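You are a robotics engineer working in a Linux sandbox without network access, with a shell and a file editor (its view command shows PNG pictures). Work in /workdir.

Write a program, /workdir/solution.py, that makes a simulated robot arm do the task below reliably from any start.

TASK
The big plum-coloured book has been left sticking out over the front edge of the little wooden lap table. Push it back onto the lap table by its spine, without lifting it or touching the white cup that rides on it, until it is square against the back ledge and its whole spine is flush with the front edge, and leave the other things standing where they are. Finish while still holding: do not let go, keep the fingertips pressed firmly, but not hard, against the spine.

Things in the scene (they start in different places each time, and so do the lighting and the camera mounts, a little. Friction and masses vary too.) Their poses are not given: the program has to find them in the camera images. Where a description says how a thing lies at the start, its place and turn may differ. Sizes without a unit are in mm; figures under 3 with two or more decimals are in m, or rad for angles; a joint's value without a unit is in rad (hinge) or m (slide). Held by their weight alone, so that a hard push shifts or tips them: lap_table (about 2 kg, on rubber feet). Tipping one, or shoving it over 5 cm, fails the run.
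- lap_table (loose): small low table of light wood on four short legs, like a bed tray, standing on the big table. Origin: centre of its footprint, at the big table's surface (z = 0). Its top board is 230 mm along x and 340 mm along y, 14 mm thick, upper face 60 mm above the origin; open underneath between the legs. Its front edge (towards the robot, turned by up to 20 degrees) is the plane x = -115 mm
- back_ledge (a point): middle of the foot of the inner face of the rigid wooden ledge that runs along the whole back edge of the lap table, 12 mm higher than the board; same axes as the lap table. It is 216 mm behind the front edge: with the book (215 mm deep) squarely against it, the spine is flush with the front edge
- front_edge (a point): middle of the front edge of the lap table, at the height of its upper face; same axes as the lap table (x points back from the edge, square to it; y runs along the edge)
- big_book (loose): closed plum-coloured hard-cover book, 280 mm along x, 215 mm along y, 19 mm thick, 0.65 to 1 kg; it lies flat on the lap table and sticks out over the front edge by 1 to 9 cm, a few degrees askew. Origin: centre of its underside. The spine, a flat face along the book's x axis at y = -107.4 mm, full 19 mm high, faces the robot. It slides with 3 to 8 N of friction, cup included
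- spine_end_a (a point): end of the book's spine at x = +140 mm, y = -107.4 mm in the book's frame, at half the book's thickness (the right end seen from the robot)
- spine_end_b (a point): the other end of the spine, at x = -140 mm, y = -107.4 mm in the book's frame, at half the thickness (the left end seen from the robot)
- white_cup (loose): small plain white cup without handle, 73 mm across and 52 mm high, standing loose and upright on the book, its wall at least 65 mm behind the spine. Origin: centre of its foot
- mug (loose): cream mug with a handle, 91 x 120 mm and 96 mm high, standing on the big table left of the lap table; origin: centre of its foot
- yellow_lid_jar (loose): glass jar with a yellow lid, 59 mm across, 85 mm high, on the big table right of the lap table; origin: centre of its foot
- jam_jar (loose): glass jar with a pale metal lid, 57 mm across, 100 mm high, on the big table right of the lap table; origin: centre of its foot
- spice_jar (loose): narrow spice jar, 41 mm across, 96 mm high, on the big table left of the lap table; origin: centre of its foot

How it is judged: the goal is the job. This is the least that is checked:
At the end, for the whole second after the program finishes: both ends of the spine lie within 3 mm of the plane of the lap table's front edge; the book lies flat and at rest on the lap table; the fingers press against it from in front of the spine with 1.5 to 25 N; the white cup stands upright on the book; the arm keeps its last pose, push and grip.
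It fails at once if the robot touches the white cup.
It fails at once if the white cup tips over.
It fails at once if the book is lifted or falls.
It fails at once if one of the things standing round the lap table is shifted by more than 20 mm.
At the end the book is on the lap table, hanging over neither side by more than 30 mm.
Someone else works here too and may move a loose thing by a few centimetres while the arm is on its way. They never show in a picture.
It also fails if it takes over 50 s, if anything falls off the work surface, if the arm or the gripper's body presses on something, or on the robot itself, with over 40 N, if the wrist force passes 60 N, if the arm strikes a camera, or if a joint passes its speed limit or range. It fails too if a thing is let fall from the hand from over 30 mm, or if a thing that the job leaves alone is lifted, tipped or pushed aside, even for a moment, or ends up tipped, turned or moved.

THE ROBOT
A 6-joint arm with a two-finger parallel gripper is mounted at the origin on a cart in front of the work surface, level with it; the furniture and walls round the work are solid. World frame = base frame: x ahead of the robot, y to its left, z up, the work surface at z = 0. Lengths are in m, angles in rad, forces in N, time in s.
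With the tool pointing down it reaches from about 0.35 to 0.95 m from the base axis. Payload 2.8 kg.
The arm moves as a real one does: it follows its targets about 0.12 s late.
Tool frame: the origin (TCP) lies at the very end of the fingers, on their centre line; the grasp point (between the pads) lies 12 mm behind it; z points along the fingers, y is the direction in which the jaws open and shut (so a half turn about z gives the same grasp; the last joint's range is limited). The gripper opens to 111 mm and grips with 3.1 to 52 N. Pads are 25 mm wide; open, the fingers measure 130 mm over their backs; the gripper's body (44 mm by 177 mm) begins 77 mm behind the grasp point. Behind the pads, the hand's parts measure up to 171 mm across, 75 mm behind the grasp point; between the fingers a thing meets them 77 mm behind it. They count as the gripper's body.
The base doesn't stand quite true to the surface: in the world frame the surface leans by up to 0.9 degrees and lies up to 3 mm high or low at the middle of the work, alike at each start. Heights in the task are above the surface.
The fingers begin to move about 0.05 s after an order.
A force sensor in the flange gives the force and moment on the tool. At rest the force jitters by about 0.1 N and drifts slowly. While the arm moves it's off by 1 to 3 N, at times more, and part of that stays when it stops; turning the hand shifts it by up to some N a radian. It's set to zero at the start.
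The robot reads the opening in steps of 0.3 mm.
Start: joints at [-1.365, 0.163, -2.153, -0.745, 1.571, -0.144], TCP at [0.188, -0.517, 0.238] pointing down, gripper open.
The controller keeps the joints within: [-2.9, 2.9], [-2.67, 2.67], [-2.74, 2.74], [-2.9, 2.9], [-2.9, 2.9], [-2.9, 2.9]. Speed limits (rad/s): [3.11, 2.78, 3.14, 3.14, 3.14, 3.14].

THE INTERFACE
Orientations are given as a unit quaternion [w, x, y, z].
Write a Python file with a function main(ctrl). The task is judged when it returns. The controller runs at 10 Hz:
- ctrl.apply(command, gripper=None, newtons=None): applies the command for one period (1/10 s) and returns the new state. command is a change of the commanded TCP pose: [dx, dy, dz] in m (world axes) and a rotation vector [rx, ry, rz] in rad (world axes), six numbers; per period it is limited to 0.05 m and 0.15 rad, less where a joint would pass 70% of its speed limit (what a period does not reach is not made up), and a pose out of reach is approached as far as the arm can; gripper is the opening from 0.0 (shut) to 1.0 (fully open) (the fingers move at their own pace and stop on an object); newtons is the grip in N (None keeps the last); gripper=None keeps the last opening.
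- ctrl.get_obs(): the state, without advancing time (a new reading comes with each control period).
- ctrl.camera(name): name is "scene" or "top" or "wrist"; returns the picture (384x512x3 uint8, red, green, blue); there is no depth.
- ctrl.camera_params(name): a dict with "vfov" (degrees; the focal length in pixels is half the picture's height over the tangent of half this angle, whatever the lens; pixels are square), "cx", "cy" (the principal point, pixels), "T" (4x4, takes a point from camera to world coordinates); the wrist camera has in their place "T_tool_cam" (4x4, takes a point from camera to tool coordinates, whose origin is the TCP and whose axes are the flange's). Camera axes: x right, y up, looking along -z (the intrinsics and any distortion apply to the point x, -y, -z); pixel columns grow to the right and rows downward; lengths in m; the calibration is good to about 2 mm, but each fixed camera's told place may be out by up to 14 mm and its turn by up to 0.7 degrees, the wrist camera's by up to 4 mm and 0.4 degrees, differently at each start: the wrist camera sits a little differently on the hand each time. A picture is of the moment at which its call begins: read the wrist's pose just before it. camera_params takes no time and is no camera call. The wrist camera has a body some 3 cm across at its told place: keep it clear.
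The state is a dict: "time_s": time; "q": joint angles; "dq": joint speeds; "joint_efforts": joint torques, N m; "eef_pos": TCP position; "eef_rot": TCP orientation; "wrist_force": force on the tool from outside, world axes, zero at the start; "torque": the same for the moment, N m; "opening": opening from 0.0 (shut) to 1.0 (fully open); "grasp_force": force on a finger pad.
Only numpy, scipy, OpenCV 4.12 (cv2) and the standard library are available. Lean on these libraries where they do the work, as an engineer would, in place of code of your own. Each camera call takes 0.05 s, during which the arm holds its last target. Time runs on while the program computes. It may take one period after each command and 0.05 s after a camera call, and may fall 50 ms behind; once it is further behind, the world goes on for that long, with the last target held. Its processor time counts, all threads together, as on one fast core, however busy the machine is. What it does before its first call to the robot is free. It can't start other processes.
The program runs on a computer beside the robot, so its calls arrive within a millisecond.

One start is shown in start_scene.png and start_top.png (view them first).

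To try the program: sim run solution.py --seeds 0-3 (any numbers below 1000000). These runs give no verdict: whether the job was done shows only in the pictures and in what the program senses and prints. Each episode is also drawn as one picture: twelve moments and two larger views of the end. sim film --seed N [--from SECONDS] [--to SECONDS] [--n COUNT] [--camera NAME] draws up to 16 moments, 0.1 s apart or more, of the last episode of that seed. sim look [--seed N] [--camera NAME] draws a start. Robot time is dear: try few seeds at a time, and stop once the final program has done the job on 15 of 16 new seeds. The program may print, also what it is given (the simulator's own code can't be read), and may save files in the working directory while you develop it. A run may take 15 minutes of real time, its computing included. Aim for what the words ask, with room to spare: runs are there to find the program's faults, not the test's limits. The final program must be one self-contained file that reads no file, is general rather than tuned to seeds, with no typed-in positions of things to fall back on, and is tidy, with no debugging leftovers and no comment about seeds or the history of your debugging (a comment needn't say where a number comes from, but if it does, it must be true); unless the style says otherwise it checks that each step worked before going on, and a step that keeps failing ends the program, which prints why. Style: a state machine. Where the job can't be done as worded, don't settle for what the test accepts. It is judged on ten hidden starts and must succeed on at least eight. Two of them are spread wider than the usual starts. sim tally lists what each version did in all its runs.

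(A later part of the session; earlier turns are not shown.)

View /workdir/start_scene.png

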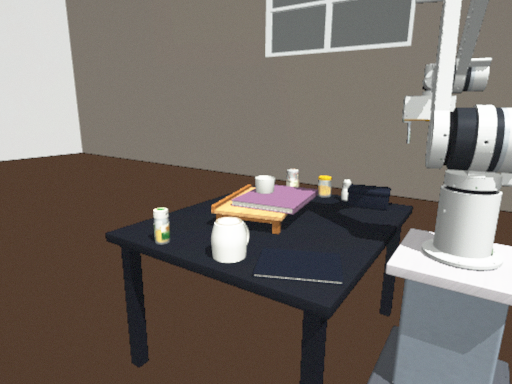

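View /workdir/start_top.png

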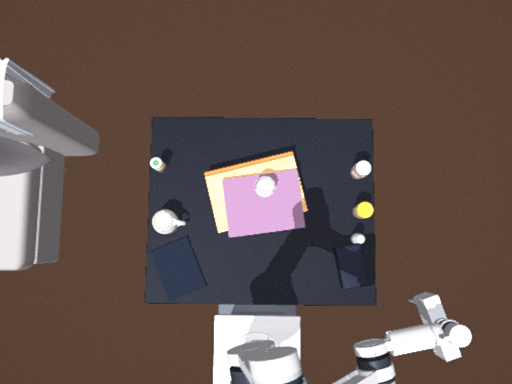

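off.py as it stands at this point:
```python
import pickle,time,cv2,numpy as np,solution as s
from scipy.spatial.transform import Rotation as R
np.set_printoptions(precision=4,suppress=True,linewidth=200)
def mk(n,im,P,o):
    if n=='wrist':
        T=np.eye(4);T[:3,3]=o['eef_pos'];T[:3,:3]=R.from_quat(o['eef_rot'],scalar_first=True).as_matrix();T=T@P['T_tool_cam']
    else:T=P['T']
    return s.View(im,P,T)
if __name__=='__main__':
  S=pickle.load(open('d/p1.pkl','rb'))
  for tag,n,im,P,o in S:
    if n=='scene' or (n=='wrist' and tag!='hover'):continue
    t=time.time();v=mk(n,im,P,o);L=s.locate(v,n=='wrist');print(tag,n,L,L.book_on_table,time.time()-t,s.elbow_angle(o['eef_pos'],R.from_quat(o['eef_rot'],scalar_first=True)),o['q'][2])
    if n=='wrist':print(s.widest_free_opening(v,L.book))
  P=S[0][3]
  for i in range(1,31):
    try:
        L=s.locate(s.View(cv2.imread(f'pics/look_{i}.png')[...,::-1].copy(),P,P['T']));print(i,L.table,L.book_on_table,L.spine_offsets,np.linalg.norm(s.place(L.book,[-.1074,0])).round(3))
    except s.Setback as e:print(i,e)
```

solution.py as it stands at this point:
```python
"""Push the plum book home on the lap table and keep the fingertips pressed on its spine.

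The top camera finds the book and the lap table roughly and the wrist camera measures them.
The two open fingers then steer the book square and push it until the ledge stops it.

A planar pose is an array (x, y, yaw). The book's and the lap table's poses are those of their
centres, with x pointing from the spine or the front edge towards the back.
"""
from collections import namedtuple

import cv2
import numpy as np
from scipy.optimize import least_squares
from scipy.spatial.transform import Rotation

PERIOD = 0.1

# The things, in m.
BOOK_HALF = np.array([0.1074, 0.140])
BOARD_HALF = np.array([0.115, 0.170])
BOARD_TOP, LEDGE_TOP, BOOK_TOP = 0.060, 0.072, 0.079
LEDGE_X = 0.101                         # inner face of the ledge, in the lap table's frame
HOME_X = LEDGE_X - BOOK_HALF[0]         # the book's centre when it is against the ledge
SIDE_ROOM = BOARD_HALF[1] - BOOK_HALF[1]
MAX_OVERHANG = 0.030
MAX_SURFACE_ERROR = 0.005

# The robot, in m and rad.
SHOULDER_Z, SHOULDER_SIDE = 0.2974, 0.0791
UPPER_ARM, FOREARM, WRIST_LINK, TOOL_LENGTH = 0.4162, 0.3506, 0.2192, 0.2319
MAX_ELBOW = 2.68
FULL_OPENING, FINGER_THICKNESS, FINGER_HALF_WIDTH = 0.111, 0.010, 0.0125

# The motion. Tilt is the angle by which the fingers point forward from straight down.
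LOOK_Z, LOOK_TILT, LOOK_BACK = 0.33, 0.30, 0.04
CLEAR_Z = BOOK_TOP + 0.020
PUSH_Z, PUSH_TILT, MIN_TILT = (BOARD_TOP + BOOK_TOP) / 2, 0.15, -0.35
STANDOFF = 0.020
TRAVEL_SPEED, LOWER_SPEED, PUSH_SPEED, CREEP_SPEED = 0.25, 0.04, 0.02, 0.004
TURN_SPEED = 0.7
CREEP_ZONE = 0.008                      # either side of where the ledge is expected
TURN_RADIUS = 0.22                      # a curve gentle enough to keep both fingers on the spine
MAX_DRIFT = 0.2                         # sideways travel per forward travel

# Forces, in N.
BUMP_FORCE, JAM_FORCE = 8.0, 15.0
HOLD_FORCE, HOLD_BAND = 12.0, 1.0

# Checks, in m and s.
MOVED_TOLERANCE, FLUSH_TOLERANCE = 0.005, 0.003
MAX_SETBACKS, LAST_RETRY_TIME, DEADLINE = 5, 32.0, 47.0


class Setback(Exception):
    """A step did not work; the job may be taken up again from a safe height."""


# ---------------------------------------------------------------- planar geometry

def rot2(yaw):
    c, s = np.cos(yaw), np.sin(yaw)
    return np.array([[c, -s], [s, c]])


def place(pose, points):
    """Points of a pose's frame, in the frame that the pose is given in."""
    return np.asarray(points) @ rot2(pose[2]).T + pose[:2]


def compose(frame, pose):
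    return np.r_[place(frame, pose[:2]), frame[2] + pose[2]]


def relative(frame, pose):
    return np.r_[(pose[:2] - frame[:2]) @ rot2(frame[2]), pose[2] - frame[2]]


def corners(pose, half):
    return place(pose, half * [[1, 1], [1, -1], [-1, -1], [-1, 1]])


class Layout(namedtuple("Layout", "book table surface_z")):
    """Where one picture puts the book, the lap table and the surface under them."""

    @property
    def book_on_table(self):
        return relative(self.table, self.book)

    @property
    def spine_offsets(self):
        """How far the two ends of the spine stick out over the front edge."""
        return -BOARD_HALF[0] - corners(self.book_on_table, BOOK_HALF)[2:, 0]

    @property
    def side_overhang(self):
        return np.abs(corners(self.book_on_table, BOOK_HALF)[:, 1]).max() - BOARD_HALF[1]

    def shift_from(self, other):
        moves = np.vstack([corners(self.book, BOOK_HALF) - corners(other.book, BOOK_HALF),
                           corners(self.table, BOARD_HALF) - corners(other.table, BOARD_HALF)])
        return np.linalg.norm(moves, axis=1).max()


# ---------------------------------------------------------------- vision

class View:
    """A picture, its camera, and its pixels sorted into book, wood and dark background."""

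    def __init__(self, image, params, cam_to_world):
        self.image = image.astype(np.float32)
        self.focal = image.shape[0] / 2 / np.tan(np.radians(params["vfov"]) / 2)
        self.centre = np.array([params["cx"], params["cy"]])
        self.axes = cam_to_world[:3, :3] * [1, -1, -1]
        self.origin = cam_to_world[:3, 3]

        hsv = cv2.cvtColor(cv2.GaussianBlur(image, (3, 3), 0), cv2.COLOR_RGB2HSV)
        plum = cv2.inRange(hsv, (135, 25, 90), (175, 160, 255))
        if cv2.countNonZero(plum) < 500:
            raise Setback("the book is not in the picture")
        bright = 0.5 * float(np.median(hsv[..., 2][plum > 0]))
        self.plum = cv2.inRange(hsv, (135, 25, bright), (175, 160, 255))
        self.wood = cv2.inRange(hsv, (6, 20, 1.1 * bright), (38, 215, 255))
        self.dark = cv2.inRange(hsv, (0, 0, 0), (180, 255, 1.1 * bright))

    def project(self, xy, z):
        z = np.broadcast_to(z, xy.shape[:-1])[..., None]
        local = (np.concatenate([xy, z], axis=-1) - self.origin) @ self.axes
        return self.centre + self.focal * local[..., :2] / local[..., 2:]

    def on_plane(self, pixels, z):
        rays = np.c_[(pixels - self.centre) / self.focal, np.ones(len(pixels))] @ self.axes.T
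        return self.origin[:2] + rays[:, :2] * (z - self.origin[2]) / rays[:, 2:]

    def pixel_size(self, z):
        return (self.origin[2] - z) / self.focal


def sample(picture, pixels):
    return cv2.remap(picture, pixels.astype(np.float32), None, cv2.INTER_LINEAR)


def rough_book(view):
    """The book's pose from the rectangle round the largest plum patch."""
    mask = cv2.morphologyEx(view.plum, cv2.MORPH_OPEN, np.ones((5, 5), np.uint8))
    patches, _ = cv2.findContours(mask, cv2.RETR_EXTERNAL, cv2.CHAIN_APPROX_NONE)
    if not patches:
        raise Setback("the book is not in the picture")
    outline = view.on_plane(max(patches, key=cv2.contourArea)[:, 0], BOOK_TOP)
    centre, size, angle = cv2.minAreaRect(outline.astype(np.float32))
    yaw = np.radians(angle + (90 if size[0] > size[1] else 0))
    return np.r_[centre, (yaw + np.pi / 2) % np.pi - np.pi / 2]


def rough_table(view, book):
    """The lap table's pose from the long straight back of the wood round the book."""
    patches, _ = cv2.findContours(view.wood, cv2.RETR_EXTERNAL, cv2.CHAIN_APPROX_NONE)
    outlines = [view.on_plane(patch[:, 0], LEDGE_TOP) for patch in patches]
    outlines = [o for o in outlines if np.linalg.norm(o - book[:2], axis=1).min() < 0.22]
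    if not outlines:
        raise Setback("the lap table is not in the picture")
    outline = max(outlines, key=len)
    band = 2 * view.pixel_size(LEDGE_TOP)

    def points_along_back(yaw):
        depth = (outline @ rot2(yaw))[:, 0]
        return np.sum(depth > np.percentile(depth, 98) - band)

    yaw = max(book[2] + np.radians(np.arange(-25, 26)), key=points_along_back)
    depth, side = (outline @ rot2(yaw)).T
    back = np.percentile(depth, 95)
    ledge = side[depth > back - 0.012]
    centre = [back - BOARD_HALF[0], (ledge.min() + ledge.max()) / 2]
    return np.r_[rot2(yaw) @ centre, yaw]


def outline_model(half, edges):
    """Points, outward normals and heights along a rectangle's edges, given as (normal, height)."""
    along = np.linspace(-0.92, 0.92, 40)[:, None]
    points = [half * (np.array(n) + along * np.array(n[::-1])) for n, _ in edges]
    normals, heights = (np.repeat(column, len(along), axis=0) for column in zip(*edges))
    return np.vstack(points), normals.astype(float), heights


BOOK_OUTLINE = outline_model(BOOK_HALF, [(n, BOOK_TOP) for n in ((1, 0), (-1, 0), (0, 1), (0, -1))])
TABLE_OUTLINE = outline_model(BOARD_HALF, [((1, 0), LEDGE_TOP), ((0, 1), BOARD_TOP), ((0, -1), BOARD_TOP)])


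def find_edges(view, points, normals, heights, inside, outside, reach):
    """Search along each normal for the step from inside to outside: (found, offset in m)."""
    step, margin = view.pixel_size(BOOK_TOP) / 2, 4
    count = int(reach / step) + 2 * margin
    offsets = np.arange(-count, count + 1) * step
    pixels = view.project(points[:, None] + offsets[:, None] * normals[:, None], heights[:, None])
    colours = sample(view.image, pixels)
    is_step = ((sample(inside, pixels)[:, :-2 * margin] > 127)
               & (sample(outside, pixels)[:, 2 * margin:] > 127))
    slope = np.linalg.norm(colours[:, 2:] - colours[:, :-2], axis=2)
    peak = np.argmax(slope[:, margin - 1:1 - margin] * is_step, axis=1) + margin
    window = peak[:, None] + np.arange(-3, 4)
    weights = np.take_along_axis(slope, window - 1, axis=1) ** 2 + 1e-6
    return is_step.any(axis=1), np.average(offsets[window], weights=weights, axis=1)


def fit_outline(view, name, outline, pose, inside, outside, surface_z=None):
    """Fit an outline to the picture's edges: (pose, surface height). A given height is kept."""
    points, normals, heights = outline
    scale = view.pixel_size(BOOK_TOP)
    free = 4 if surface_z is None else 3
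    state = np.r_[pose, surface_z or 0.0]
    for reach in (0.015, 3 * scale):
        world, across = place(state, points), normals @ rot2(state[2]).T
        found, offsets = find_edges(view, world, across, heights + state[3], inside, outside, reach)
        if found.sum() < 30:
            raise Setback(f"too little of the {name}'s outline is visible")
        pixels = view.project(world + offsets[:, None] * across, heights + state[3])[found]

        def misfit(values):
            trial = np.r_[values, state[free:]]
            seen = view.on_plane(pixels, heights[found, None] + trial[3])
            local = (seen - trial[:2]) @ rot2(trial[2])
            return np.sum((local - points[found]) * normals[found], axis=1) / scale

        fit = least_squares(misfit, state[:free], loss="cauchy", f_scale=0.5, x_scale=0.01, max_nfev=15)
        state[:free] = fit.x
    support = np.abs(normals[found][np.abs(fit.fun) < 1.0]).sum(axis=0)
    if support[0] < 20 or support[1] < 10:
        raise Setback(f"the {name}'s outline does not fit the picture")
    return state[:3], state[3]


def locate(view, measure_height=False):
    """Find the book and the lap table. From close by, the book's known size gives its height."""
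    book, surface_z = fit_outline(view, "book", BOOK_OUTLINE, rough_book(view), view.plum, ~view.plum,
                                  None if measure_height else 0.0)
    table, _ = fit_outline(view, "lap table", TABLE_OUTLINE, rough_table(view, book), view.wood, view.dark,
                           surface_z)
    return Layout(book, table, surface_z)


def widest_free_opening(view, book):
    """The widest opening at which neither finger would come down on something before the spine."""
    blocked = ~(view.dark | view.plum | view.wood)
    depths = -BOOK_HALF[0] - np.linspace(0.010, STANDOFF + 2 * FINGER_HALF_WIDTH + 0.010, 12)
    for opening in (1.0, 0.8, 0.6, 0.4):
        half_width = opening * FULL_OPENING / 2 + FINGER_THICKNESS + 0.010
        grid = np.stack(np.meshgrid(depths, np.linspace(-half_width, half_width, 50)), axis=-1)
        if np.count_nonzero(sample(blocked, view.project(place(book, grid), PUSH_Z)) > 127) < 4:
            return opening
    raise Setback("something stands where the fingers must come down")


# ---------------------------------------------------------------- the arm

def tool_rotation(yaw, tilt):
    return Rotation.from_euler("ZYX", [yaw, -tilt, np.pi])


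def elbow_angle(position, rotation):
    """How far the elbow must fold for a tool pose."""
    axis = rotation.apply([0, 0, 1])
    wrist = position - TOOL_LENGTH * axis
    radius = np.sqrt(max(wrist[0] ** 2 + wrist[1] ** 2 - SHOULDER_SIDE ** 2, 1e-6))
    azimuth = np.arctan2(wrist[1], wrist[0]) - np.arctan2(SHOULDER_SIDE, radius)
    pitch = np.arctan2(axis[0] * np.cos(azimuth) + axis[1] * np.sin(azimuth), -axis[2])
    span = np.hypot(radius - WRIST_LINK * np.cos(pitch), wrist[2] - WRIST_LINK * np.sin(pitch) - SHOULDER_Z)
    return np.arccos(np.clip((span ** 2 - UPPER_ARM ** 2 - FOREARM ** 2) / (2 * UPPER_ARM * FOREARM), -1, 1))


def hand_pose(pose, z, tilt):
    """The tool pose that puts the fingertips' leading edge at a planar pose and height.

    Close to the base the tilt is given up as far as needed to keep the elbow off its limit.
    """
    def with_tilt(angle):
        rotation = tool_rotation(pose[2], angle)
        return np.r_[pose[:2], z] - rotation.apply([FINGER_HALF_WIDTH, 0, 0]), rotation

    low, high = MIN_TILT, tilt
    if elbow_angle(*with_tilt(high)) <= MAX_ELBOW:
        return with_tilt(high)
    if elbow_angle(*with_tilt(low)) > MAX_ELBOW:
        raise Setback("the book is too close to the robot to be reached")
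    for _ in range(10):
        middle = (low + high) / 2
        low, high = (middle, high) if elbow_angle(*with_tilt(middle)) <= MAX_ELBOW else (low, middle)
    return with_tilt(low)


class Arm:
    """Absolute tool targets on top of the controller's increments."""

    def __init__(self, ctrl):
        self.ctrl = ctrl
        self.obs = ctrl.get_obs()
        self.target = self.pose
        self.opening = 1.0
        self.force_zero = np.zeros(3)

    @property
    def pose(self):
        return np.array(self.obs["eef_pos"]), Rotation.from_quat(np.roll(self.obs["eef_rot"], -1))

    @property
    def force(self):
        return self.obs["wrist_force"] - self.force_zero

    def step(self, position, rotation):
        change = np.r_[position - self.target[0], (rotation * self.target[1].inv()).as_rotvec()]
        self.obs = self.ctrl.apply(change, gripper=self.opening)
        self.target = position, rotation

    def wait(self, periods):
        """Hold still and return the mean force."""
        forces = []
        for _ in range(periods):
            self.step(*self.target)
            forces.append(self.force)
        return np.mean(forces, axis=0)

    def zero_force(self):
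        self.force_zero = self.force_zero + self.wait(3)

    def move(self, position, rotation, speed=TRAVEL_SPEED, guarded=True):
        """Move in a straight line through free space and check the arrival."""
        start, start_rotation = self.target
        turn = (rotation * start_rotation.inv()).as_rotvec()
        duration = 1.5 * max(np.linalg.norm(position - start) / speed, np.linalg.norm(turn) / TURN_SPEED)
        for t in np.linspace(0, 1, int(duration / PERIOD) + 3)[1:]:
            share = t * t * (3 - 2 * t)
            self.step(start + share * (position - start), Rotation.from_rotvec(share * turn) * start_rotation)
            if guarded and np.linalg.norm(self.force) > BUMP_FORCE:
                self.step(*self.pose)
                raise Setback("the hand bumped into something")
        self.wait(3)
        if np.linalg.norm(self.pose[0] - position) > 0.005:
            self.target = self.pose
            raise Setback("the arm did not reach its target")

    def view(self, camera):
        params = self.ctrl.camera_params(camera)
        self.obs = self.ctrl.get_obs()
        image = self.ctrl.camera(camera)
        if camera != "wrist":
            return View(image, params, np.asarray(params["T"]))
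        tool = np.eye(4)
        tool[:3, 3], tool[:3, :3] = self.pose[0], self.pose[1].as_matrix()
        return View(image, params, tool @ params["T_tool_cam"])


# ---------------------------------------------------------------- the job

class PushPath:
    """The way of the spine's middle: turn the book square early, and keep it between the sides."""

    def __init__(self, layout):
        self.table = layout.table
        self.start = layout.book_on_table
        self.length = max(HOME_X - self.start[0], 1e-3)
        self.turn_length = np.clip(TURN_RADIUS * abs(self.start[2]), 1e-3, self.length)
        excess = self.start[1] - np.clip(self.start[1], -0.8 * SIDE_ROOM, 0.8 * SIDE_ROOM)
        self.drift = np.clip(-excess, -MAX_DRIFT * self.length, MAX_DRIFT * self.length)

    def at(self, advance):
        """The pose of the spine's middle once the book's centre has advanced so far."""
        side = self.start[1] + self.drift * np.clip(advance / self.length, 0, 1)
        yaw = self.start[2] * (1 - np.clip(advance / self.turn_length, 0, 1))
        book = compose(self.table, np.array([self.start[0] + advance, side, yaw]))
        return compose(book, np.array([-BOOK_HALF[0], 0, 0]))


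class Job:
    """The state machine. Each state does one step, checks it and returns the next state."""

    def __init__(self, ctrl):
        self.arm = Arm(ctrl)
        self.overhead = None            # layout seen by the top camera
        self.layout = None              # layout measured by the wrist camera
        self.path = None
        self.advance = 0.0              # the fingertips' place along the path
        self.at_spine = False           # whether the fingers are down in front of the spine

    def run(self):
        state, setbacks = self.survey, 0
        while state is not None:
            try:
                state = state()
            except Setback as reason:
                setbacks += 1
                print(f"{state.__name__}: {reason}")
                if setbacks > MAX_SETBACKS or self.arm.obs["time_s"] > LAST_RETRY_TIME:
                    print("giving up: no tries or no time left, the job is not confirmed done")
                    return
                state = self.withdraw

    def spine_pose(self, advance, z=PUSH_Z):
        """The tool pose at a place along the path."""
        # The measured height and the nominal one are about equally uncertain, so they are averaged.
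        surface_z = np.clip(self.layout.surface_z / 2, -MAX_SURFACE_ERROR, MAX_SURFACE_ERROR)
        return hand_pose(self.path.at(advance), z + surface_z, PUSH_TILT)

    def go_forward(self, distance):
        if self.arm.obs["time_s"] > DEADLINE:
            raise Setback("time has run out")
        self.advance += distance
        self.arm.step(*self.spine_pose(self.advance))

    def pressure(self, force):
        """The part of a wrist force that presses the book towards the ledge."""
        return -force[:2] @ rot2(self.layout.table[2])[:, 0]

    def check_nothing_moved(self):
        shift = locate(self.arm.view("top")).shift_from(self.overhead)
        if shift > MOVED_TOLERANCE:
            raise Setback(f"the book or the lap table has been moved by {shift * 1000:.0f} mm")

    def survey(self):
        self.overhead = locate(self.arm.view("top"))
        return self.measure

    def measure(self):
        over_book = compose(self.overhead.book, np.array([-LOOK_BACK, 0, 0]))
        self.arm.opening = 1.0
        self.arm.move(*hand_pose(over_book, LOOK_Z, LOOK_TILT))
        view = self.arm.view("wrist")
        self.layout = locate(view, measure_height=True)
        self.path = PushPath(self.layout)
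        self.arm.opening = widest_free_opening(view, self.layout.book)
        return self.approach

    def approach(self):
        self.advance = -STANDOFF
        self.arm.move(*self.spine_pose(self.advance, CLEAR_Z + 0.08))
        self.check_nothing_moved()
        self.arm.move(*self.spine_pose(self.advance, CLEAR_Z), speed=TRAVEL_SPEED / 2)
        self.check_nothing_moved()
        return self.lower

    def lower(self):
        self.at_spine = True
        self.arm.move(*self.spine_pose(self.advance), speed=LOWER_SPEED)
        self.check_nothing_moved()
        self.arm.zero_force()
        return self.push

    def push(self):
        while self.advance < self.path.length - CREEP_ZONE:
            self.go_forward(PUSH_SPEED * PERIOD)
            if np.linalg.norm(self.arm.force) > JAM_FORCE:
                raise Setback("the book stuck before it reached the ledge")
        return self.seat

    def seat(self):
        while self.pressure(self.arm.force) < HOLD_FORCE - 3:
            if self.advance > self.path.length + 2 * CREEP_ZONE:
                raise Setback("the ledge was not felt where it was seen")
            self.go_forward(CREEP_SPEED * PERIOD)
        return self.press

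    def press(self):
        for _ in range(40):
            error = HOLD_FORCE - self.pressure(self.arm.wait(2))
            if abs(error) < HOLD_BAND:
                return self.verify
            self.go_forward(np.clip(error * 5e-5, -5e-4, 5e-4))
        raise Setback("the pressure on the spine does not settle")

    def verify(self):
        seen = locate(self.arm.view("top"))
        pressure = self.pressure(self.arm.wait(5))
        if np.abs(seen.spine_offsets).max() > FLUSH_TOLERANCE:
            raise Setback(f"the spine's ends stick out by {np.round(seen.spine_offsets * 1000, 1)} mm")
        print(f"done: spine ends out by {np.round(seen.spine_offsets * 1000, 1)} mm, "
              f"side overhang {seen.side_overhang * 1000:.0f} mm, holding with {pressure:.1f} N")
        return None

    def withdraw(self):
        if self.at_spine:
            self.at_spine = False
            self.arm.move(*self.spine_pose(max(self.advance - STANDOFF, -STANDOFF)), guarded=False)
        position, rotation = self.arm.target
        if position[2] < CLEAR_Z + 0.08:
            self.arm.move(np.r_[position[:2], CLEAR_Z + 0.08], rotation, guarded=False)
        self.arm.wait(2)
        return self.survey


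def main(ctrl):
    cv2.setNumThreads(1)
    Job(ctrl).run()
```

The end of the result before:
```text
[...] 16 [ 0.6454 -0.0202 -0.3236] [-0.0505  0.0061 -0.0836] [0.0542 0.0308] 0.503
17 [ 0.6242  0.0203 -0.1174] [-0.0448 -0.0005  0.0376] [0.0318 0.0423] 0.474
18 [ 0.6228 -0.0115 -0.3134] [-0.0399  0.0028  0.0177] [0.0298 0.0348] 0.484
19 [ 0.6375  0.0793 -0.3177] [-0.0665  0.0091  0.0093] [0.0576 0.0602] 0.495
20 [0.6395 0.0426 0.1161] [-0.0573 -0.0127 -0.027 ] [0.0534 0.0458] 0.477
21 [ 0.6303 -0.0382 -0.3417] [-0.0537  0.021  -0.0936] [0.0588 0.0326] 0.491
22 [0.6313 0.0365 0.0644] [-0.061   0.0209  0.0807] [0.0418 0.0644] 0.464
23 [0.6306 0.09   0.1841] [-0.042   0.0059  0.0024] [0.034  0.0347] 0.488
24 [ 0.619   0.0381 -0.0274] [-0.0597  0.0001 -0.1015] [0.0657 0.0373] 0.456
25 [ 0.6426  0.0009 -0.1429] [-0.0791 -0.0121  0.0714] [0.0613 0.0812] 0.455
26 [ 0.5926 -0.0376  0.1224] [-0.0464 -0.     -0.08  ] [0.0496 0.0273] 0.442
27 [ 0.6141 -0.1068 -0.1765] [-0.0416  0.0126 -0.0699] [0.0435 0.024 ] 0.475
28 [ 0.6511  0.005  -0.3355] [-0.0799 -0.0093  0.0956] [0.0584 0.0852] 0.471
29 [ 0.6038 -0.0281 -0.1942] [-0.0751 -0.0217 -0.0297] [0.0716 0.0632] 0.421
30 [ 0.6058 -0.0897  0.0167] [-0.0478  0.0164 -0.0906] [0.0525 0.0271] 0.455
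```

```bash
cd /workdir; python3 - <<'E'
s=open('solution.py').read()
a=s.index('def fit_outline'); b=s.index('def widest_free_opening')
s=s[:a]+'''def fit_outline(view, name, outline, pose, inside, outside, surface=None):
    """Fit an outline to the picture's edges: (pose, surface).

    Without a given surface, its height and slope are fitted too, from the outline's known size.
    """
    points, normals, heights = outline
    scale = view.pixel_size(BOOK_TOP)
    anchor = pose[:2]

    def surface_of(state):
        return Surface(anchor, state[4], state[5:]) if surface is None else surface

    # The state is the pose, the swelling of the outline by glare, and the surface's height and slope.
    spread = np.array([0.3 * scale, 0.02, 0.015, 0.015] if surface is None else [scale])
    state = np.r_[pose, np.zeros(len(spread))]
    for reach in (0.015, 3 * scale):
        world, across = place(state, points), normals @ rot2(state[2]).T
        z = heights + surface_of(state).z_at(world)
        found, offsets = find_edges(view, world, across, z, inside, outside, reach)
        if found.sum() < 30:
            raise Setback(f"too little of the {name}'s outline is visible")
        pixels = view.project(world + offsets[:, None] * across, z)[found]

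        def misfit(trial):
            seen = view.on_plane(pixels, heights[found], surface_of(trial))
            local = (seen - trial[:2]) @ rot2(trial[2])
            distances = np.sum((local - points[found]) * normals[found], axis=1) - trial[3]
            return np.r_[distances / scale, 0.3 * trial[3:] / spread]

        fit = least_squares(misfit, state, loss="soft_l1", f_scale=0.3, x_scale=0.01, max_nfev=15)
        state = fit.x
    support = np.abs(normals[found][np.abs(fit.fun[:found.sum()]) < 1.0]).sum(axis=0)
    if support[0] < 20 or support[1] < 10:
        raise Setback(f"the {name}'s outline does not fit the picture")
    return state[:3], surface_of(state)


def locate(view):
    """Find the book, the surface's height and slope, and the lap table."""
    book, surface = fit_outline(view, "book", BOOK_OUTLINE, rough_book(view), view.plum, ~view.plum)
    table, _ = fit_outline(view, "lap table", TABLE_OUTLINE, rough_table(view, book), view.wood, view.dark,
                           surface)
    return Layout(book, table, surface)


'''+s[b:]
s=s.replace('''    def on_plane(self, pixels, z):
        rays = np.c_[(pixels - self.centre) / self.focal, np.ones(len(pixels))] @ self.axes.T
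        return self.origin[:2] + rays[:, :2] * (z - self.origin[2]) / rays[:, 2:]
''','''    def on_plane(self, pixels, height, surface=LEVEL):
        """Where the pixels' rays reach a height above the surface."""
        rays = np.c_[(pixels - self.centre) / self.focal, np.ones(len(pixels))] @ self.axes.T
        drop = height + surface.z_at(self.origin[:2]) - self.origin[2]
        return self.origin[:2] + rays[:, :2] * (drop / (rays[:, 2] - rays[:, :2] @ surface.slope))[:, None]
''')
s=s.replace('''class Layout(namedtuple("Layout", "book table surface_z")):''','''class Surface(namedtuple("Surface", "anchor height slope")):
    """The plane of the big table."""

    def z_at(self, xy):
        return self.height + (xy - self.anchor) @ self.slope


LEVEL = Surface(np.zeros(2), 0.0, np.zeros(2))


class Layout(namedtuple("Layout", "book table surface")):''')
s=s.replace("locate(view, measure_height=True)","locate(view)")
s=s.replace("self.layout.surface_z / 2","self.layout.surface.height / 2")
open('solution.py','w').write(s)
E
sed -i "s/s.locate(v,n=='wrist')/s.locate(v)/; s/print(i,L.table,/print(i,L.surface[1:],L.table,/" off.py; python3 off.py | head -16
cat > dev_tail.py <<'E'

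import pickle as _pk, os as _os
_main=main
class _Proxy:
    def __init__(s,c): s.c=c; s.log=[]; s.shots=[]; s.job=None
    def get_obs(s): return s.c.get_obs()
    def camera_params(s,n): return s.c.camera_params(n)
    def camera(s,n):
        o=s.c.get_obs(); im=s.c.camera(n); s.shots.append((n,im,s.c.camera_params(n),o)); return im
    def apply(s,*a,**k):
        o=s.c.apply(*a,**k); s.log.append((s.tag,s.job.advance,s.job.arm.force_zero,s.job.arm.target[0],o)); return o
def main(ctrl):
    np.set_printoptions(precision=4,suppress=True,linewidth=200)
    p=_Proxy(ctrl); j=Job(p); p.job=j; p.tag=''
    for n in "survey measure approach lower push seat press balance verify withdraw".split():
        if not hasattr(j,n): continue
        def w(f=getattr(j,n),n=n):
            p.tag=n; r=f()
            if n=='measure': print('meas',j.layout.table,j.layout.book_on_table,j.layout.surface[1:],'top',j.overhead.book_on_table,'len',round(j.path.length,4),'open',j.arm.opening)
            return r
        w.__name__=n; setattr(j,n,w)
    j.run(); p.tag='after'; t=j.arm.obs['time_s']
    f=[j.arm.wait(1) for _ in range(10)]
    print('t',t,'adv-len',round(j.advance-j.path.length,4),'F',f[0],f[-1],'M',j.arm.obs['torque'],'q3min',min(l[4]['q'][2] for l in p.log))
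    p.camera('wrist');p.camera('scene')
    _pk.dump((p.log,p.shots,j.layout.table),open('d/run_%.4f_%.4f.pkl'%tuple(j.layout.table[:2]),'wb'))
E
cat solution.py dev_tail.py > dev.py; sim run dev.py --seeds 2
cat > show.py <<'E'
import pickle,sys,glob,os,numpy as np,solution as s
np.set_printoptions(precision=2,suppress=True,linewidth=200)
f=sys.argv[1] if len(sys.argv)>1 else max(glob.glob('d/run*'),key=os.path.getmtime)
log,shots,T=pickle.load(open(f,'rb')); Rm=np.eye(3);Rm[:2,:2]=s.rot2(T[2])
for tag,adv,z,tg,o in log:
    if tag in('survey','measure','approach'):continue
    print(tag,'%.2f'%o['time_s'],'%.1f'%(adv*1e3),(o['eef_pos']-np.r_[T[:2],0])@Rm*1e3,(o['eef_pos']-tg)@Rm*1e3,(o['wrist_force']-z)@Rm,o['torque']@Rm)
E
python3 show.py
```

```text
start top Layout(book=array([ 0.5838,  0.0874, -0.3956]), table=array([ 0.6327,  0.0665, -0.2881]), surface=Surface(anchor=array([0.5891, 0.0944]), height=np.float64(0.06482135448323294), slope=array([-0.0046, -0.0073]))) [-0.0528  0.0062 -0.1075] 0.06257271766662598 2.1538959022946447 -2.1538133177889636
hover top Layout(book=array([ 0.5788,  0.0844, -0.4006]), table=array([ 0.6272,  0.0645, -0.2916]), surface=Surface(anchor=array([0.5893, 0.0952]), height=np.float64(0.11908697369715196), slope=array([ 0.0004, -0.042 ]))) [-0.0521  0.0052 -0.1091] 0.032120466232299805 2.3853079844908547 -2.385245058785903
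hover wrist Layout(book=array([ 0.5733,  0.0881, -0.3876]), table=array([ 0.6215,  0.0657, -0.2811]), surface=Surface(anchor=array([0.5745, 0.087 ]), height=np.float64(0.008731654240951254), slope=array([ 0.0116, -0.0178]))) [-0.0525  0.0082 -0.1065] 0.02891063690185547 2.385280521555707 -2.385217592178296
1.0
mid top Layout(book=array([ 0.5887,  0.0912, -0.3973]), table=array([ 0.637 ,  0.0692, -0.2902]), surface=Surface(anchor=array([0.5892, 0.094 ]), height=np.float64(0.014190067350033645), slope=array([ 0.0009, -0.0211]))) [-0.0526  0.0073 -0.1071] 0.026812314987182617 2.6463741660094984 -2.6462720566971942
low top Layout(book=array([ 0.5836,  0.0873, -0.3964]), table=array([ 0.6324,  0.0664, -0.2886]), surface=Surface(anchor=array([0.5891, 0.0944]), height=np.float64(0.06680928664578112), slope=array([-0.001, -0.01 ]))) [-0.0527  0.0061 -0.1078] 0.03240203857421875 2.6276585157656585 -2.6274995468068822
1 (np.float64(0.046842737545796084), array([-0.0237,  0.0011])) [ 0.6612 -0.0179  0.3024] [-0.0654 -0.0015 -0.0184] [0.0603 0.0552] 0.501
2 (np.float64(0.06482135448323294), array([-0.0046, -0.0073])) [ 0.6327  0.0665 -0.2881] [-0.0528  0.0062 -0.1075] [0.0596 0.0296] 0.502
3 (np.float64(-0.01624309552289258), array([-0.0447,  0.0017])) [0.6209 0.0195 0.0428] [-0.0744 -0.0025 -0.0837] [0.0782 0.0548] 0.44
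4 (np.float64(0.0022343473239209376), array([-0.0133,  0.0195])) [ 0.6608 -0.0519 -0.2949] [-0.0532 -0.0051 -0.0792] [0.0564 0.0342] 0.508
5 (np.float64(-0.0006885143521222541), array([-0.0233,  0.0149])) [ 0.6613 -0.0158 -0.1621] [-0.0755 -0.0041 -0.1082] [0.0824 0.0521] 0.483
6 (np.float64(-0.005019590639394947), array([-0.003 ,  0.0057])) [ 0.6793 -0.07    0.0101] [-0.0646 -0.003  -0.0113] [0.0586 0.0554] 0.513
7 (np.float64(0.0061583398754776674), array([-0.0013,  0.0147])) [ 0.6264 -0.0511 -0.0983] [-0.0381  0.0035  0.0342] [0.0256 0.0352] 0.483
8 (np.float64(0.02089467531846623), array([-0.0004, -0.0131])) [ 0.6194 -0.0483  0.0717] [-0.0591 -0.0153 -0.1044] [0.0655 0.0364] 0.459
9 (np.float64(-0.0021868815024613016), array([-0.0226,  0.0067])) [ 0.6417 -0.0822 -0.3414] [-0.0778 -0.0129  0.0092] [0.0689 0.0715] 0.464
10 (np.float64(-0.0029103744392167314), array([-0.0007,  0.0093])) [ 0.6351  0.0694 -0.2489] [-0.0566 -0.0143  0.0833] [0.037  0.0603] 0.479
seed 2: ran (40.95 s)
  peaks (forces smoothed over 0.04 s; joint_speed as a share of its limit): {'wrist_N': 1.05, 'joint_speed': 0.35}
  printed:
    meas [ 0.6224  0.0642 -0.2801] [-0.0528  0.0087 -0.1064] (np.float64(0.002178661896905283), array([ 0.0109, -0.0155])) top [-0.0528  0.0062 -0.1075] len 0.0464 open 1.0
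    approach: the book or the lap table has been moved by 6 mm
    meas [ 0.6215  0.0644 -0.2799] [-0.0523  0.0085 -0.1067] (np.float64(0.003876931241362864), array([ 0.0304, -0.019 ])) top [-0.0529  0.0068 -0.1053] len 0.0459 open 1.0
    approach: the book or the lap table has been moved by 5 mm
    meas [ 0.6217  0.0643 -0.2797] [-0.0524  0.0086 -0.1067] (np.float64(0.002826157037500078), array([ 0.0278, -0.0187])) top [-0.0529  0.0069 -0.1036] len 0.046 open 1.0
    lower: the book or the lap table has been moved by 7 mm
    meas [ 0.6208  0.0652 -0.283 ] [-0.052   0.008  -0.1048] (np.float64(0.0022547925346784836), array([ 0.0481, -0.0332])) top [-0.0529  0.0071 -0.1044] len 0.0456 open 1.0
    approach: the book or the lap table has been moved by 7 mm
    meas [ 0.621   0.065  -0.2819] [-0.0521  0.0081 -0.1042] (np.float64(0.003709294453123034), array([ 0.0433, -0.0288])) top [-0.0527  0.0072 -0.1008] len 0.0457 open 1.0
    approach: the book or the lap table has been moved by 9 mm
    meas [ 0.6218  0.0641 -0.2796] [-0.0525  0.0088 -0.107 ] (np.float64(0.002286379147483417), array([ 0.025 , -0.0162])) top [-0.0528  0.007  -0.103 ] len 0.0461 open 1.0
    lower: the book or the lap table has been moved by 6 mm
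    giving up: no tries or no time left, the job is not confirmed done
    t 38.5 adv-len -0.0661 F [-0.3004  1.1729  0.027 ] [-0.1172  1.093   0.3609] M [ 0.026   0.0966 -0.0152] q3min -2.6050351218723082
seed 2 drawn, picture: /workdir/pics/film_3_2.png
1 run
withdraw 6.55 -20.0 [-191.01   21.43  178.35] [ 0.22 -0.35  0.13] [0.3  0.66 0.06] [ 0.01  0.1  -0.  ]
withdraw 6.65 -20.0 [-191.01   21.44  178.35] [ 0.22 -0.34 -0.26] [ 0.19  0.42 -0.02] [ 0.01  0.11 -0.  ]
withdraw 6.75 -20.0 [-191.03   21.45  178.36] [ 0.2  -0.33 -0.64] [ 0.19  0.65 -0.01] [ 0.    0.11 -0.01]
withdraw 6.85 -20.0 [-190.87   21.54  179.04] [ 0.36 -0.24  0.04] [0.36 0.6  0.52] [0.  0.1 0. ]
withdraw 6.95 -20.0 [-190.69   21.63  179.81] [ 0.55 -0.15  0.81] [-0.16  1.03 -0.1 ] [-0.    0.1  -0.01]
withdraw 7.05 -20.0 [-190.6    21.68  180.22] [ 0.63 -0.1   1.22] [-0.25  0.48  0.29] [-0.01  0.1  -0.  ]
withdraw 7.15 -20.0 [-190.58   21.69  180.32] [ 0.65 -0.09  1.32] [-0.63  0.97  0.61] [ 0.    0.1  -0.01]
withdraw 11.85 -20.0 [-191.73   21.02   99.33] [ 0.05 -0.49  0.26] [-0.05  0.83 -0.34] [-0.    0.12 -0.01]
withdraw 11.95 -20.0 [-192.58   20.6   102.25] [-0.8  -0.9  -2.74] [0.17 1.06 0.05] [ 0.    0.11 -0.01]
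withdraw 12.05 -20.0 [-194.6    19.63  112.53] [-2.81 -1.87 -7.26] [ 0.07  0.9  -0.92] [ 0.02  0.09 -0.01]
withdraw 12.15 -20.0 [-196.09   18.93  130.56] [-4.31 -2.58 -8.48] [-0.16  1.71 -0.69] [-0.01  0.12 -0.02]
withdraw 12.25 -20.0 [-194.74   19.57  152.26] [-2.96 -1.93 -6.02] [ 0.75  0.79 -0.14] [ 0.01  0.09 -0.01]
withdraw 12.35 -20.0 [-193.61   20.12  170.41] [-1.82 -1.38 -2.67] [-0.09  1.13  0.83] [ 0.    0.09 -0.01]
withdraw 12.45 -20.0 [-193.11   20.37  180.  ] [-1.32 -1.13  1.  ] [-0.29  1.06  0.77] [ 0.    0.1  -0.01]
withdraw 12.55 -20.0 [-193.08   20.39  180.52] [-1.3  -1.12  1.52] [-0.21  0.59 -0.37] [ 0.02  0.1  -0.01]
withdraw 12.65 -20.0 [-192.59   20.59  180.28] [-0.81 -0.91  1.28] [-0.52  0.5   0.08] [ 0.01  0.1  -0.  ]
withdraw 12.75 -20.0 [-192.26   20.78  179.69] [-0.47 -0.73  0.69] [-0.2   0.98 -0.02] [ 0.01  0.1  -0.01]
withdraw 12.85 -20.0 [-192.06   20.87  179.34] [-0.28 -0.64  0.34] [-0.81  0.68  0.48] [ 0.01  0.1  -0.01]
lower 17.55 -20.0 [-191.73   20.98   98.49] [-0.04 -0.53 -0.06] [-0.71  0.98  0.01] [ 0.    0.1  -0.01]
lower 17.65 -20.0 [-191.29   21.19   99.08] [ 0.39 -0.32  1.03] [-0.06  0.76  0.18] [ 0.    0.1  -0.01]
lower 17.75 -20.0 [-190.51   21.57   99.81] [1.18 0.06 3.14] [-0.71  1.01 -0.12] [ 0.    0.1  -0.01]
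lower 17.85 -20.0 [-190.53   21.58   97.75] [1.16 0.07 3.19] [-0.23  0.74  0.69] [-0.   0.1 -0. ]
lower 17.95 -20.0 [-191.06   21.3    93.88] [ 0.63 -0.21  2.  ] [-0.51  0.57  0.43] [-0.    0.11 -0.01]
lower 18.05 -20.0 [-191.56   21.06   89.88] [ 0.13 -0.46  1.07] [0.01 0.94 0.84] [-0.01  0.11 -0.01]
lower 18.15 -20.0 [-191.84   20.93   86.26] [-0.16 -0.58  0.76] [-0.11  1.05  0.03] [-0.01  0.1  -0.01]
lower 18.25 -20.0 [-192.12   20.8    82.76] [-0.43 -0.71  0.66] [-0.2   1.35  1.08] [-0.01  0.11 -0.01]
lower 18.35 -20.0 [-192.44   20.64   79.31] [-0.75 -0.87  0.53] [0.21 0.95 0.5 ] [-0.01  0.11 -0.01]
lower 18.45 -20.0 [-192.82   20.46   76.04] [-1.13 -1.05  0.34] [-0.2   1.13  0.57] [-0.    0.11 -0.  ]
lower 18.55 -20.0 [-193.26   20.33   73.14] [-1.57 -1.18  0.1 ] [-0.66  1.47 -0.5 ] [ 0.    0.09 -0.01]
lower 18.65 -20.0 [-193.62   20.25   70.83] [-1.93 -1.26 -0.09] [0.01 0.94 0.51] [-0.    0.11 -0.  ]
lower 18.75 -20.0 [-193.65   20.24   69.34] [-1.96 -1.27 -0.2 ] [-0.27  0.83  0.12] [-0.01  0.1  -0.01]
lower 18.85 -20.0 [-192.65   20.72   69.15] [-0.96 -0.79  0.11] [0.   1.21 0.28] [-0.    0.1  -0.01]
lower 18.95 -20.0 [-192.11   20.98   69.39] [-0.42 -0.53  0.35] [-0.47  1.61  0.17] [-0.    0.1  -0.01]
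lower 19.05 -20.0 [-191.89   21.08   69.48] [-0.21 -0.43  0.44] [-0.63  1.14  0.08] [ 0.    0.1  -0.02]
withdraw 19.20 -20.0 [-191.7    21.17   69.57] [-0.02 -0.34  0.52] [-0.82  1.12  0.32] [-0.    0.1  -0.01]
withdraw 19.30 -20.0 [-191.66   21.19   69.58] [ 0.03 -0.32  0.53] [-0.46  1.29  0.25] [ 0.    0.1  -0.02]
withdraw 19.40 -20.0 [-191.61   21.22   69.6 ] [ 0.07 -0.29  0.55] [-0.38  1.14  0.38] [ 0.    0.1  -0.02]
withdraw 19.50 -20.0 [-191.59   21.22   69.61] [ 0.1  -0.29  0.56] [-0.47  1.21  0.07] [ 0.01  0.1  -0.02]
withdraw 19.60 -20.0 [-191.58   21.23   69.61] [ 0.1  -0.28  0.57] [-0.74  1.37  0.16] [ 0.    0.1  -0.02]
withdraw 19.70 -20.0 [-191.57   21.24   69.63] [ 0.12 -0.27  0.58] [-0.58  1.16 -0.31] [-0.    0.11 -0.01]
withdraw 19.80 -20.0 [-191.96   21.06   71.11] [-0.27 -0.45 -2.66] [-0.76  1.04 -0.68] [-0.01  0.12 -0.01]
withdraw 19.90 -20.0 [-191.86   21.08   80.11] [-0.17 -0.43 -6.12] [-1.29  1.39 -1.29] [ 0.01  0.1  -0.01]
withdraw 20.00 -20.0 [-191.     21.51   97.46] [ 0.68 -0.   -6.38] [-0.22  0.18 -0.51] [ 0.02  0.09 -0.  ]
withdraw 20.10 -20.0 [-191.62   21.21  117.94] [ 0.06 -0.3  -6.08] [-0.73  1.05 -0.45] [-0.    0.11 -0.02]
withdraw 20.20 -20.0 [-191.06   21.48  139.61] [ 0.63 -0.03 -4.6 ] [-0.45  1.92 -0.05] [ 0.01  0.1  -0.01]
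withdraw 20.30 -20.0 [-190.31   21.85  159.36] [ 1.38  0.34 -2.46] [-0.24  0.77  0.25] [ 0.    0.09 -0.01]
withdraw 20.40 -20.0 [-189.83   22.08  174.19] [ 1.85  0.57 -0.09] [0.29 1.25 0.51] [-0.   0.1 -0. ]
withdraw 20.50 -20.0 [-189.73   22.13  181.44] [1.96 0.62 2.44] [-0.34  1.33  0.47] [ 0.    0.09 -0.01]
withdraw 20.60 -20.0 [-190.77   21.62  180.8 ] [0.92 0.11 1.8 ] [-0.18  1.33 -0.02] [ 0.    0.11 -0.01]
withdraw 20.70 -20.0 [-191.37   21.33  179.97] [ 0.31 -0.18  0.97] [-0.1   1.27 -0.03] [ 0.    0.11 -0.01]
withdraw 20.80 -20.0 [-191.61   21.22  179.64] [ 0.07 -0.29  0.64] [-0.14  0.75  0.33] [ 0.    0.11 -0.01]
withdraw 20.90 -20.0 [-191.75   21.15  179.45] [-0.06 -0.36  0.45] [-0.3   0.4   0.42] [ 0.    0.1  -0.01]
withdraw 25.60 -20.0 [-192.27   21.42   98.46] [ 0.03 -0.5   0.21] [-0.6   0.12 -0.17] [ 0.    0.12 -0.01]
withdraw 25.70 -20.0 [-193.09   21.02  101.51] [-0.8  -0.9  -2.73] [-0.67  0.8  -0.49] [ 0.02  0.11 -0.01]
withdraw 25.80 -20.0 [-195.05   20.08  111.97] [-2.75 -1.84 -7.23] [-0.62  1.23 -0.62] [ 0.01  0.09 -0.01]
withdraw 25.90 -20.0 [-196.56   19.34  130.16] [-4.27 -2.58 -8.47] [-0.14  0.21 -1.17] [ 0.    0.12 -0.01]
withdraw 26.00 -20.0 [-195.26   19.99  152.05] [-2.96 -1.93 -6.02] [0.01 0.84 0.48] [ 0.    0.1  -0.01]
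withdraw 26.10 -20.0 [-194.08   20.55  170.42] [-1.79 -1.37 -2.6 ] [-0.28  0.21  1.33] [ 0.01  0.1  -0.  ]
withdraw 26.20 -20.0 [-193.61   20.79  180.09] [-1.32 -1.13  1.09] [-0.56  0.73  0.42] [ 0.01  0.1  -0.  ]
withdraw 26.30 -20.0 [-193.6    20.79  180.62] [-1.31 -1.13  1.62] [-0.58  0.89 -0.4 ] [ 0.03  0.1  -0.01]
withdraw 26.40 -20.0 [-193.12   21.02  180.34] [-0.83 -0.9   1.34] [-0.86  0.78 -0.38] [ 0.01  0.09 -0.01]
withdraw 26.50 -20.0 [-192.78   21.18  179.7 ] [-0.49 -0.74  0.7 ] [-0.55  0.82 -0.44] [ 0.01  0.1  -0.01]
withdraw 26.60 -20.0 [-192.58   21.27  179.33] [-0.28 -0.65  0.33] [-0.48  0.18 -0.27] [ 0.02  0.1  -0.01]
withdraw 31.30 -20.0 [-192.18   21.04   99.21] [ 0.04 -0.5   0.23] [ 0.14  0.43 -0.33] [-0.    0.12 -0.01]
withdraw 31.40 -20.0 [-193.02   20.64  102.19] [-0.8  -0.9  -2.72] [-0.25  1.47 -1.16] [ 0.    0.11 -0.01]
withdraw 31.50 -20.0 [-195.02   19.68  112.51] [-2.8  -1.86 -7.22] [-0.31  0.63 -1.17] [ 0.02  0.09 -0.01]
withdraw 31.60 -20.0 [-196.51   18.96  130.55] [-4.29 -2.58 -8.44] [-0.27  0.22 -1.03] [ 0.    0.11 -0.01]
withdraw 31.70 -20.0 [-195.18   19.62  152.27] [-2.96 -1.92 -5.99] [0.04 1.03 0.36] [ 0.01  0.1  -0.01]
withdraw 31.80 -20.0 [-194.03   20.17  170.45] [-1.81 -1.37 -2.63] [0.26 0.33 0.57] [ 0.01  0.09 -0.01]
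withdraw 31.90 -20.0 [-193.53   20.4   180.06] [-1.31 -1.14  1.06] [-0.5   0.64  0.77] [ 0.    0.1  -0.01]
withdraw 32.00 -20.0 [-193.55   20.4   180.57] [-1.33 -1.14  1.57] [-0.74  0.66 -0.14] [ 0.02  0.11 -0.01]
withdraw 32.10 -20.0 [-193.04   20.64  180.34] [-0.82 -0.9   1.34] [-0.63  0.72 -0.39] [ 0.01  0.1  -0.01]
withdraw 32.20 -20.0 [-192.7    20.8   179.73] [-0.48 -0.74  0.73] [-0.69  0.95 -0.09] [ 0.   0.1 -0. ]
withdraw 32.30 -20.0 [-192.5    20.89  179.35] [-0.28 -0.64  0.35] [-0.34  1.06 -0.08] [ 0.    0.1  -0.01]
lower 37.00 -20.0 [-191.56   21.03   98.26] [-0.03 -0.52 -0.02] [-0.    1.45  0.12] [ 0.    0.1  -0.01]
lower 37.10 -20.0 [-191.14   21.22   98.82] [ 0.39 -0.33  1.04] [-0.09  0.91  0.3 ] [ 0.01  0.11 -0.01]
lower 37.20 -20.0 [-190.35   21.61   99.52] [1.17 0.06 3.12] [-0.29  0.8   0.17] [ 0.01  0.11 -0.  ]
lower 37.30 -20.0 [-190.4    21.6    97.44] [1.13 0.05 3.15] [-0.24  0.47  0.61] [ 0.    0.1  -0.01]
lower 37.40 -20.0 [-190.93   21.32   93.57] [ 0.6  -0.23  1.95] [-0.71  1.64  0.46] [-0.01  0.11 -0.01]
lower 37.50 -20.0 [-191.42   21.09   89.6 ] [ 0.11 -0.46  1.06] [0.03 0.53 0.33] [-0.    0.1  -0.01]
lower 37.60 -20.0 [-191.71   20.96   85.97] [-0.18 -0.59  0.75] [0.55 0.7  0.59] [-0.    0.11 -0.  ]
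lower 37.70 -20.0 [-191.97   20.82   82.48] [-0.44 -0.73  0.65] [-0.07  0.61  0.54] [ 0.   0.1 -0. ]
lower 37.80 -20.0 [-192.32   20.67   79.02] [-0.79 -0.88  0.51] [-0.1   0.88  1.07] [-0.01  0.1  -0.01]
lower 37.90 -20.0 [-192.7    20.48   75.74] [-1.17 -1.07  0.31] [-0.45  0.98  1.54] [-0.01  0.1  -0.01]
lower 38.00 -20.0 [-193.15   20.39   72.84] [-1.62 -1.15  0.08] [-0.62  1.07  0.94] [-0.    0.11 -0.01]
lower 38.10 -20.0 [-193.51   20.27   70.54] [-1.99 -1.28 -0.12] [-0.18  0.44 -0.18] [ 0.01  0.11 -0.01]
lower 38.20 -20.0 [-193.35   20.34   69.13] [-1.82 -1.21 -0.14] [-0.58  1.02 -0.37] [ 0.    0.1  -0.01]
lower 38.30 -20.0 [-192.42   20.79   68.9 ] [-0.89 -0.76  0.12] [-0.73  0.75  0.03] [ 0.01  0.1  -0.01]
lower 38.40 -20.0 [-191.93   21.03   69.13] [-0.41 -0.52  0.35] [-0.35  0.8   0.44] [ 0.01  0.1  -0.01]
lower 38.50 -20.0 [-191.72   21.13   69.21] [-0.19 -0.42  0.44] [-0.82  0.64  0.34] [ 0.01  0.1  -0.01]
after 38.65 -20.0 [-191.54   21.2    69.3 ] [-0.02 -0.34  0.52] [-0.61  1.04  0.03] [-0.    0.1  -0.01]
after 38.75 -20.0 [-191.5    21.24   69.31] [ 0.03 -0.31  0.53] [-0.51  0.9   0.18] [-0.    0.1  -0.01]
after 38.85 -20.0 [-191.46   21.27   69.33] [ 0.07 -0.28  0.56] [-0.6   0.97  0.16] [-0.01  0.1  -0.01]
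after 38.95 -20.0 [-191.44   21.27   69.34] [ 0.09 -0.28  0.56] [-0.47  0.88  0.14] [-0.    0.1  -0.02]
after 39.05 -20.0 [-191.43   21.27   69.33] [ 0.1  -0.28  0.56] [-0.3   0.98  0.26] [-0.    0.11 -0.01]
after 39.15 -20.0 [-191.41   21.28   69.34] [ 0.12 -0.27  0.57] [-0.51  1.37  0.4 ] [-0.01  0.1  -0.01]
after 39.25 -20.0 [-191.42   21.28   69.34] [ 0.11 -0.27  0.57] [-0.47  0.87  0.48] [-0.    0.11 -0.01]
after 39.35 -20.0 [-191.4    21.28   69.35] [ 0.13 -0.27  0.58] [-0.43  1.08  0.39] [ 0.    0.11 -0.02]
after 39.45 -20.0 [-191.41   21.27   69.35] [ 0.12 -0.27  0.57] [-0.42  0.77  0.51] [-0.    0.09 -0.01]
after 39.55 -20.0 [-191.4    21.29   69.35] [ 0.12 -0.26  0.58] [-0.41  1.02  0.36] [-0.    0.1  -0.02]
```

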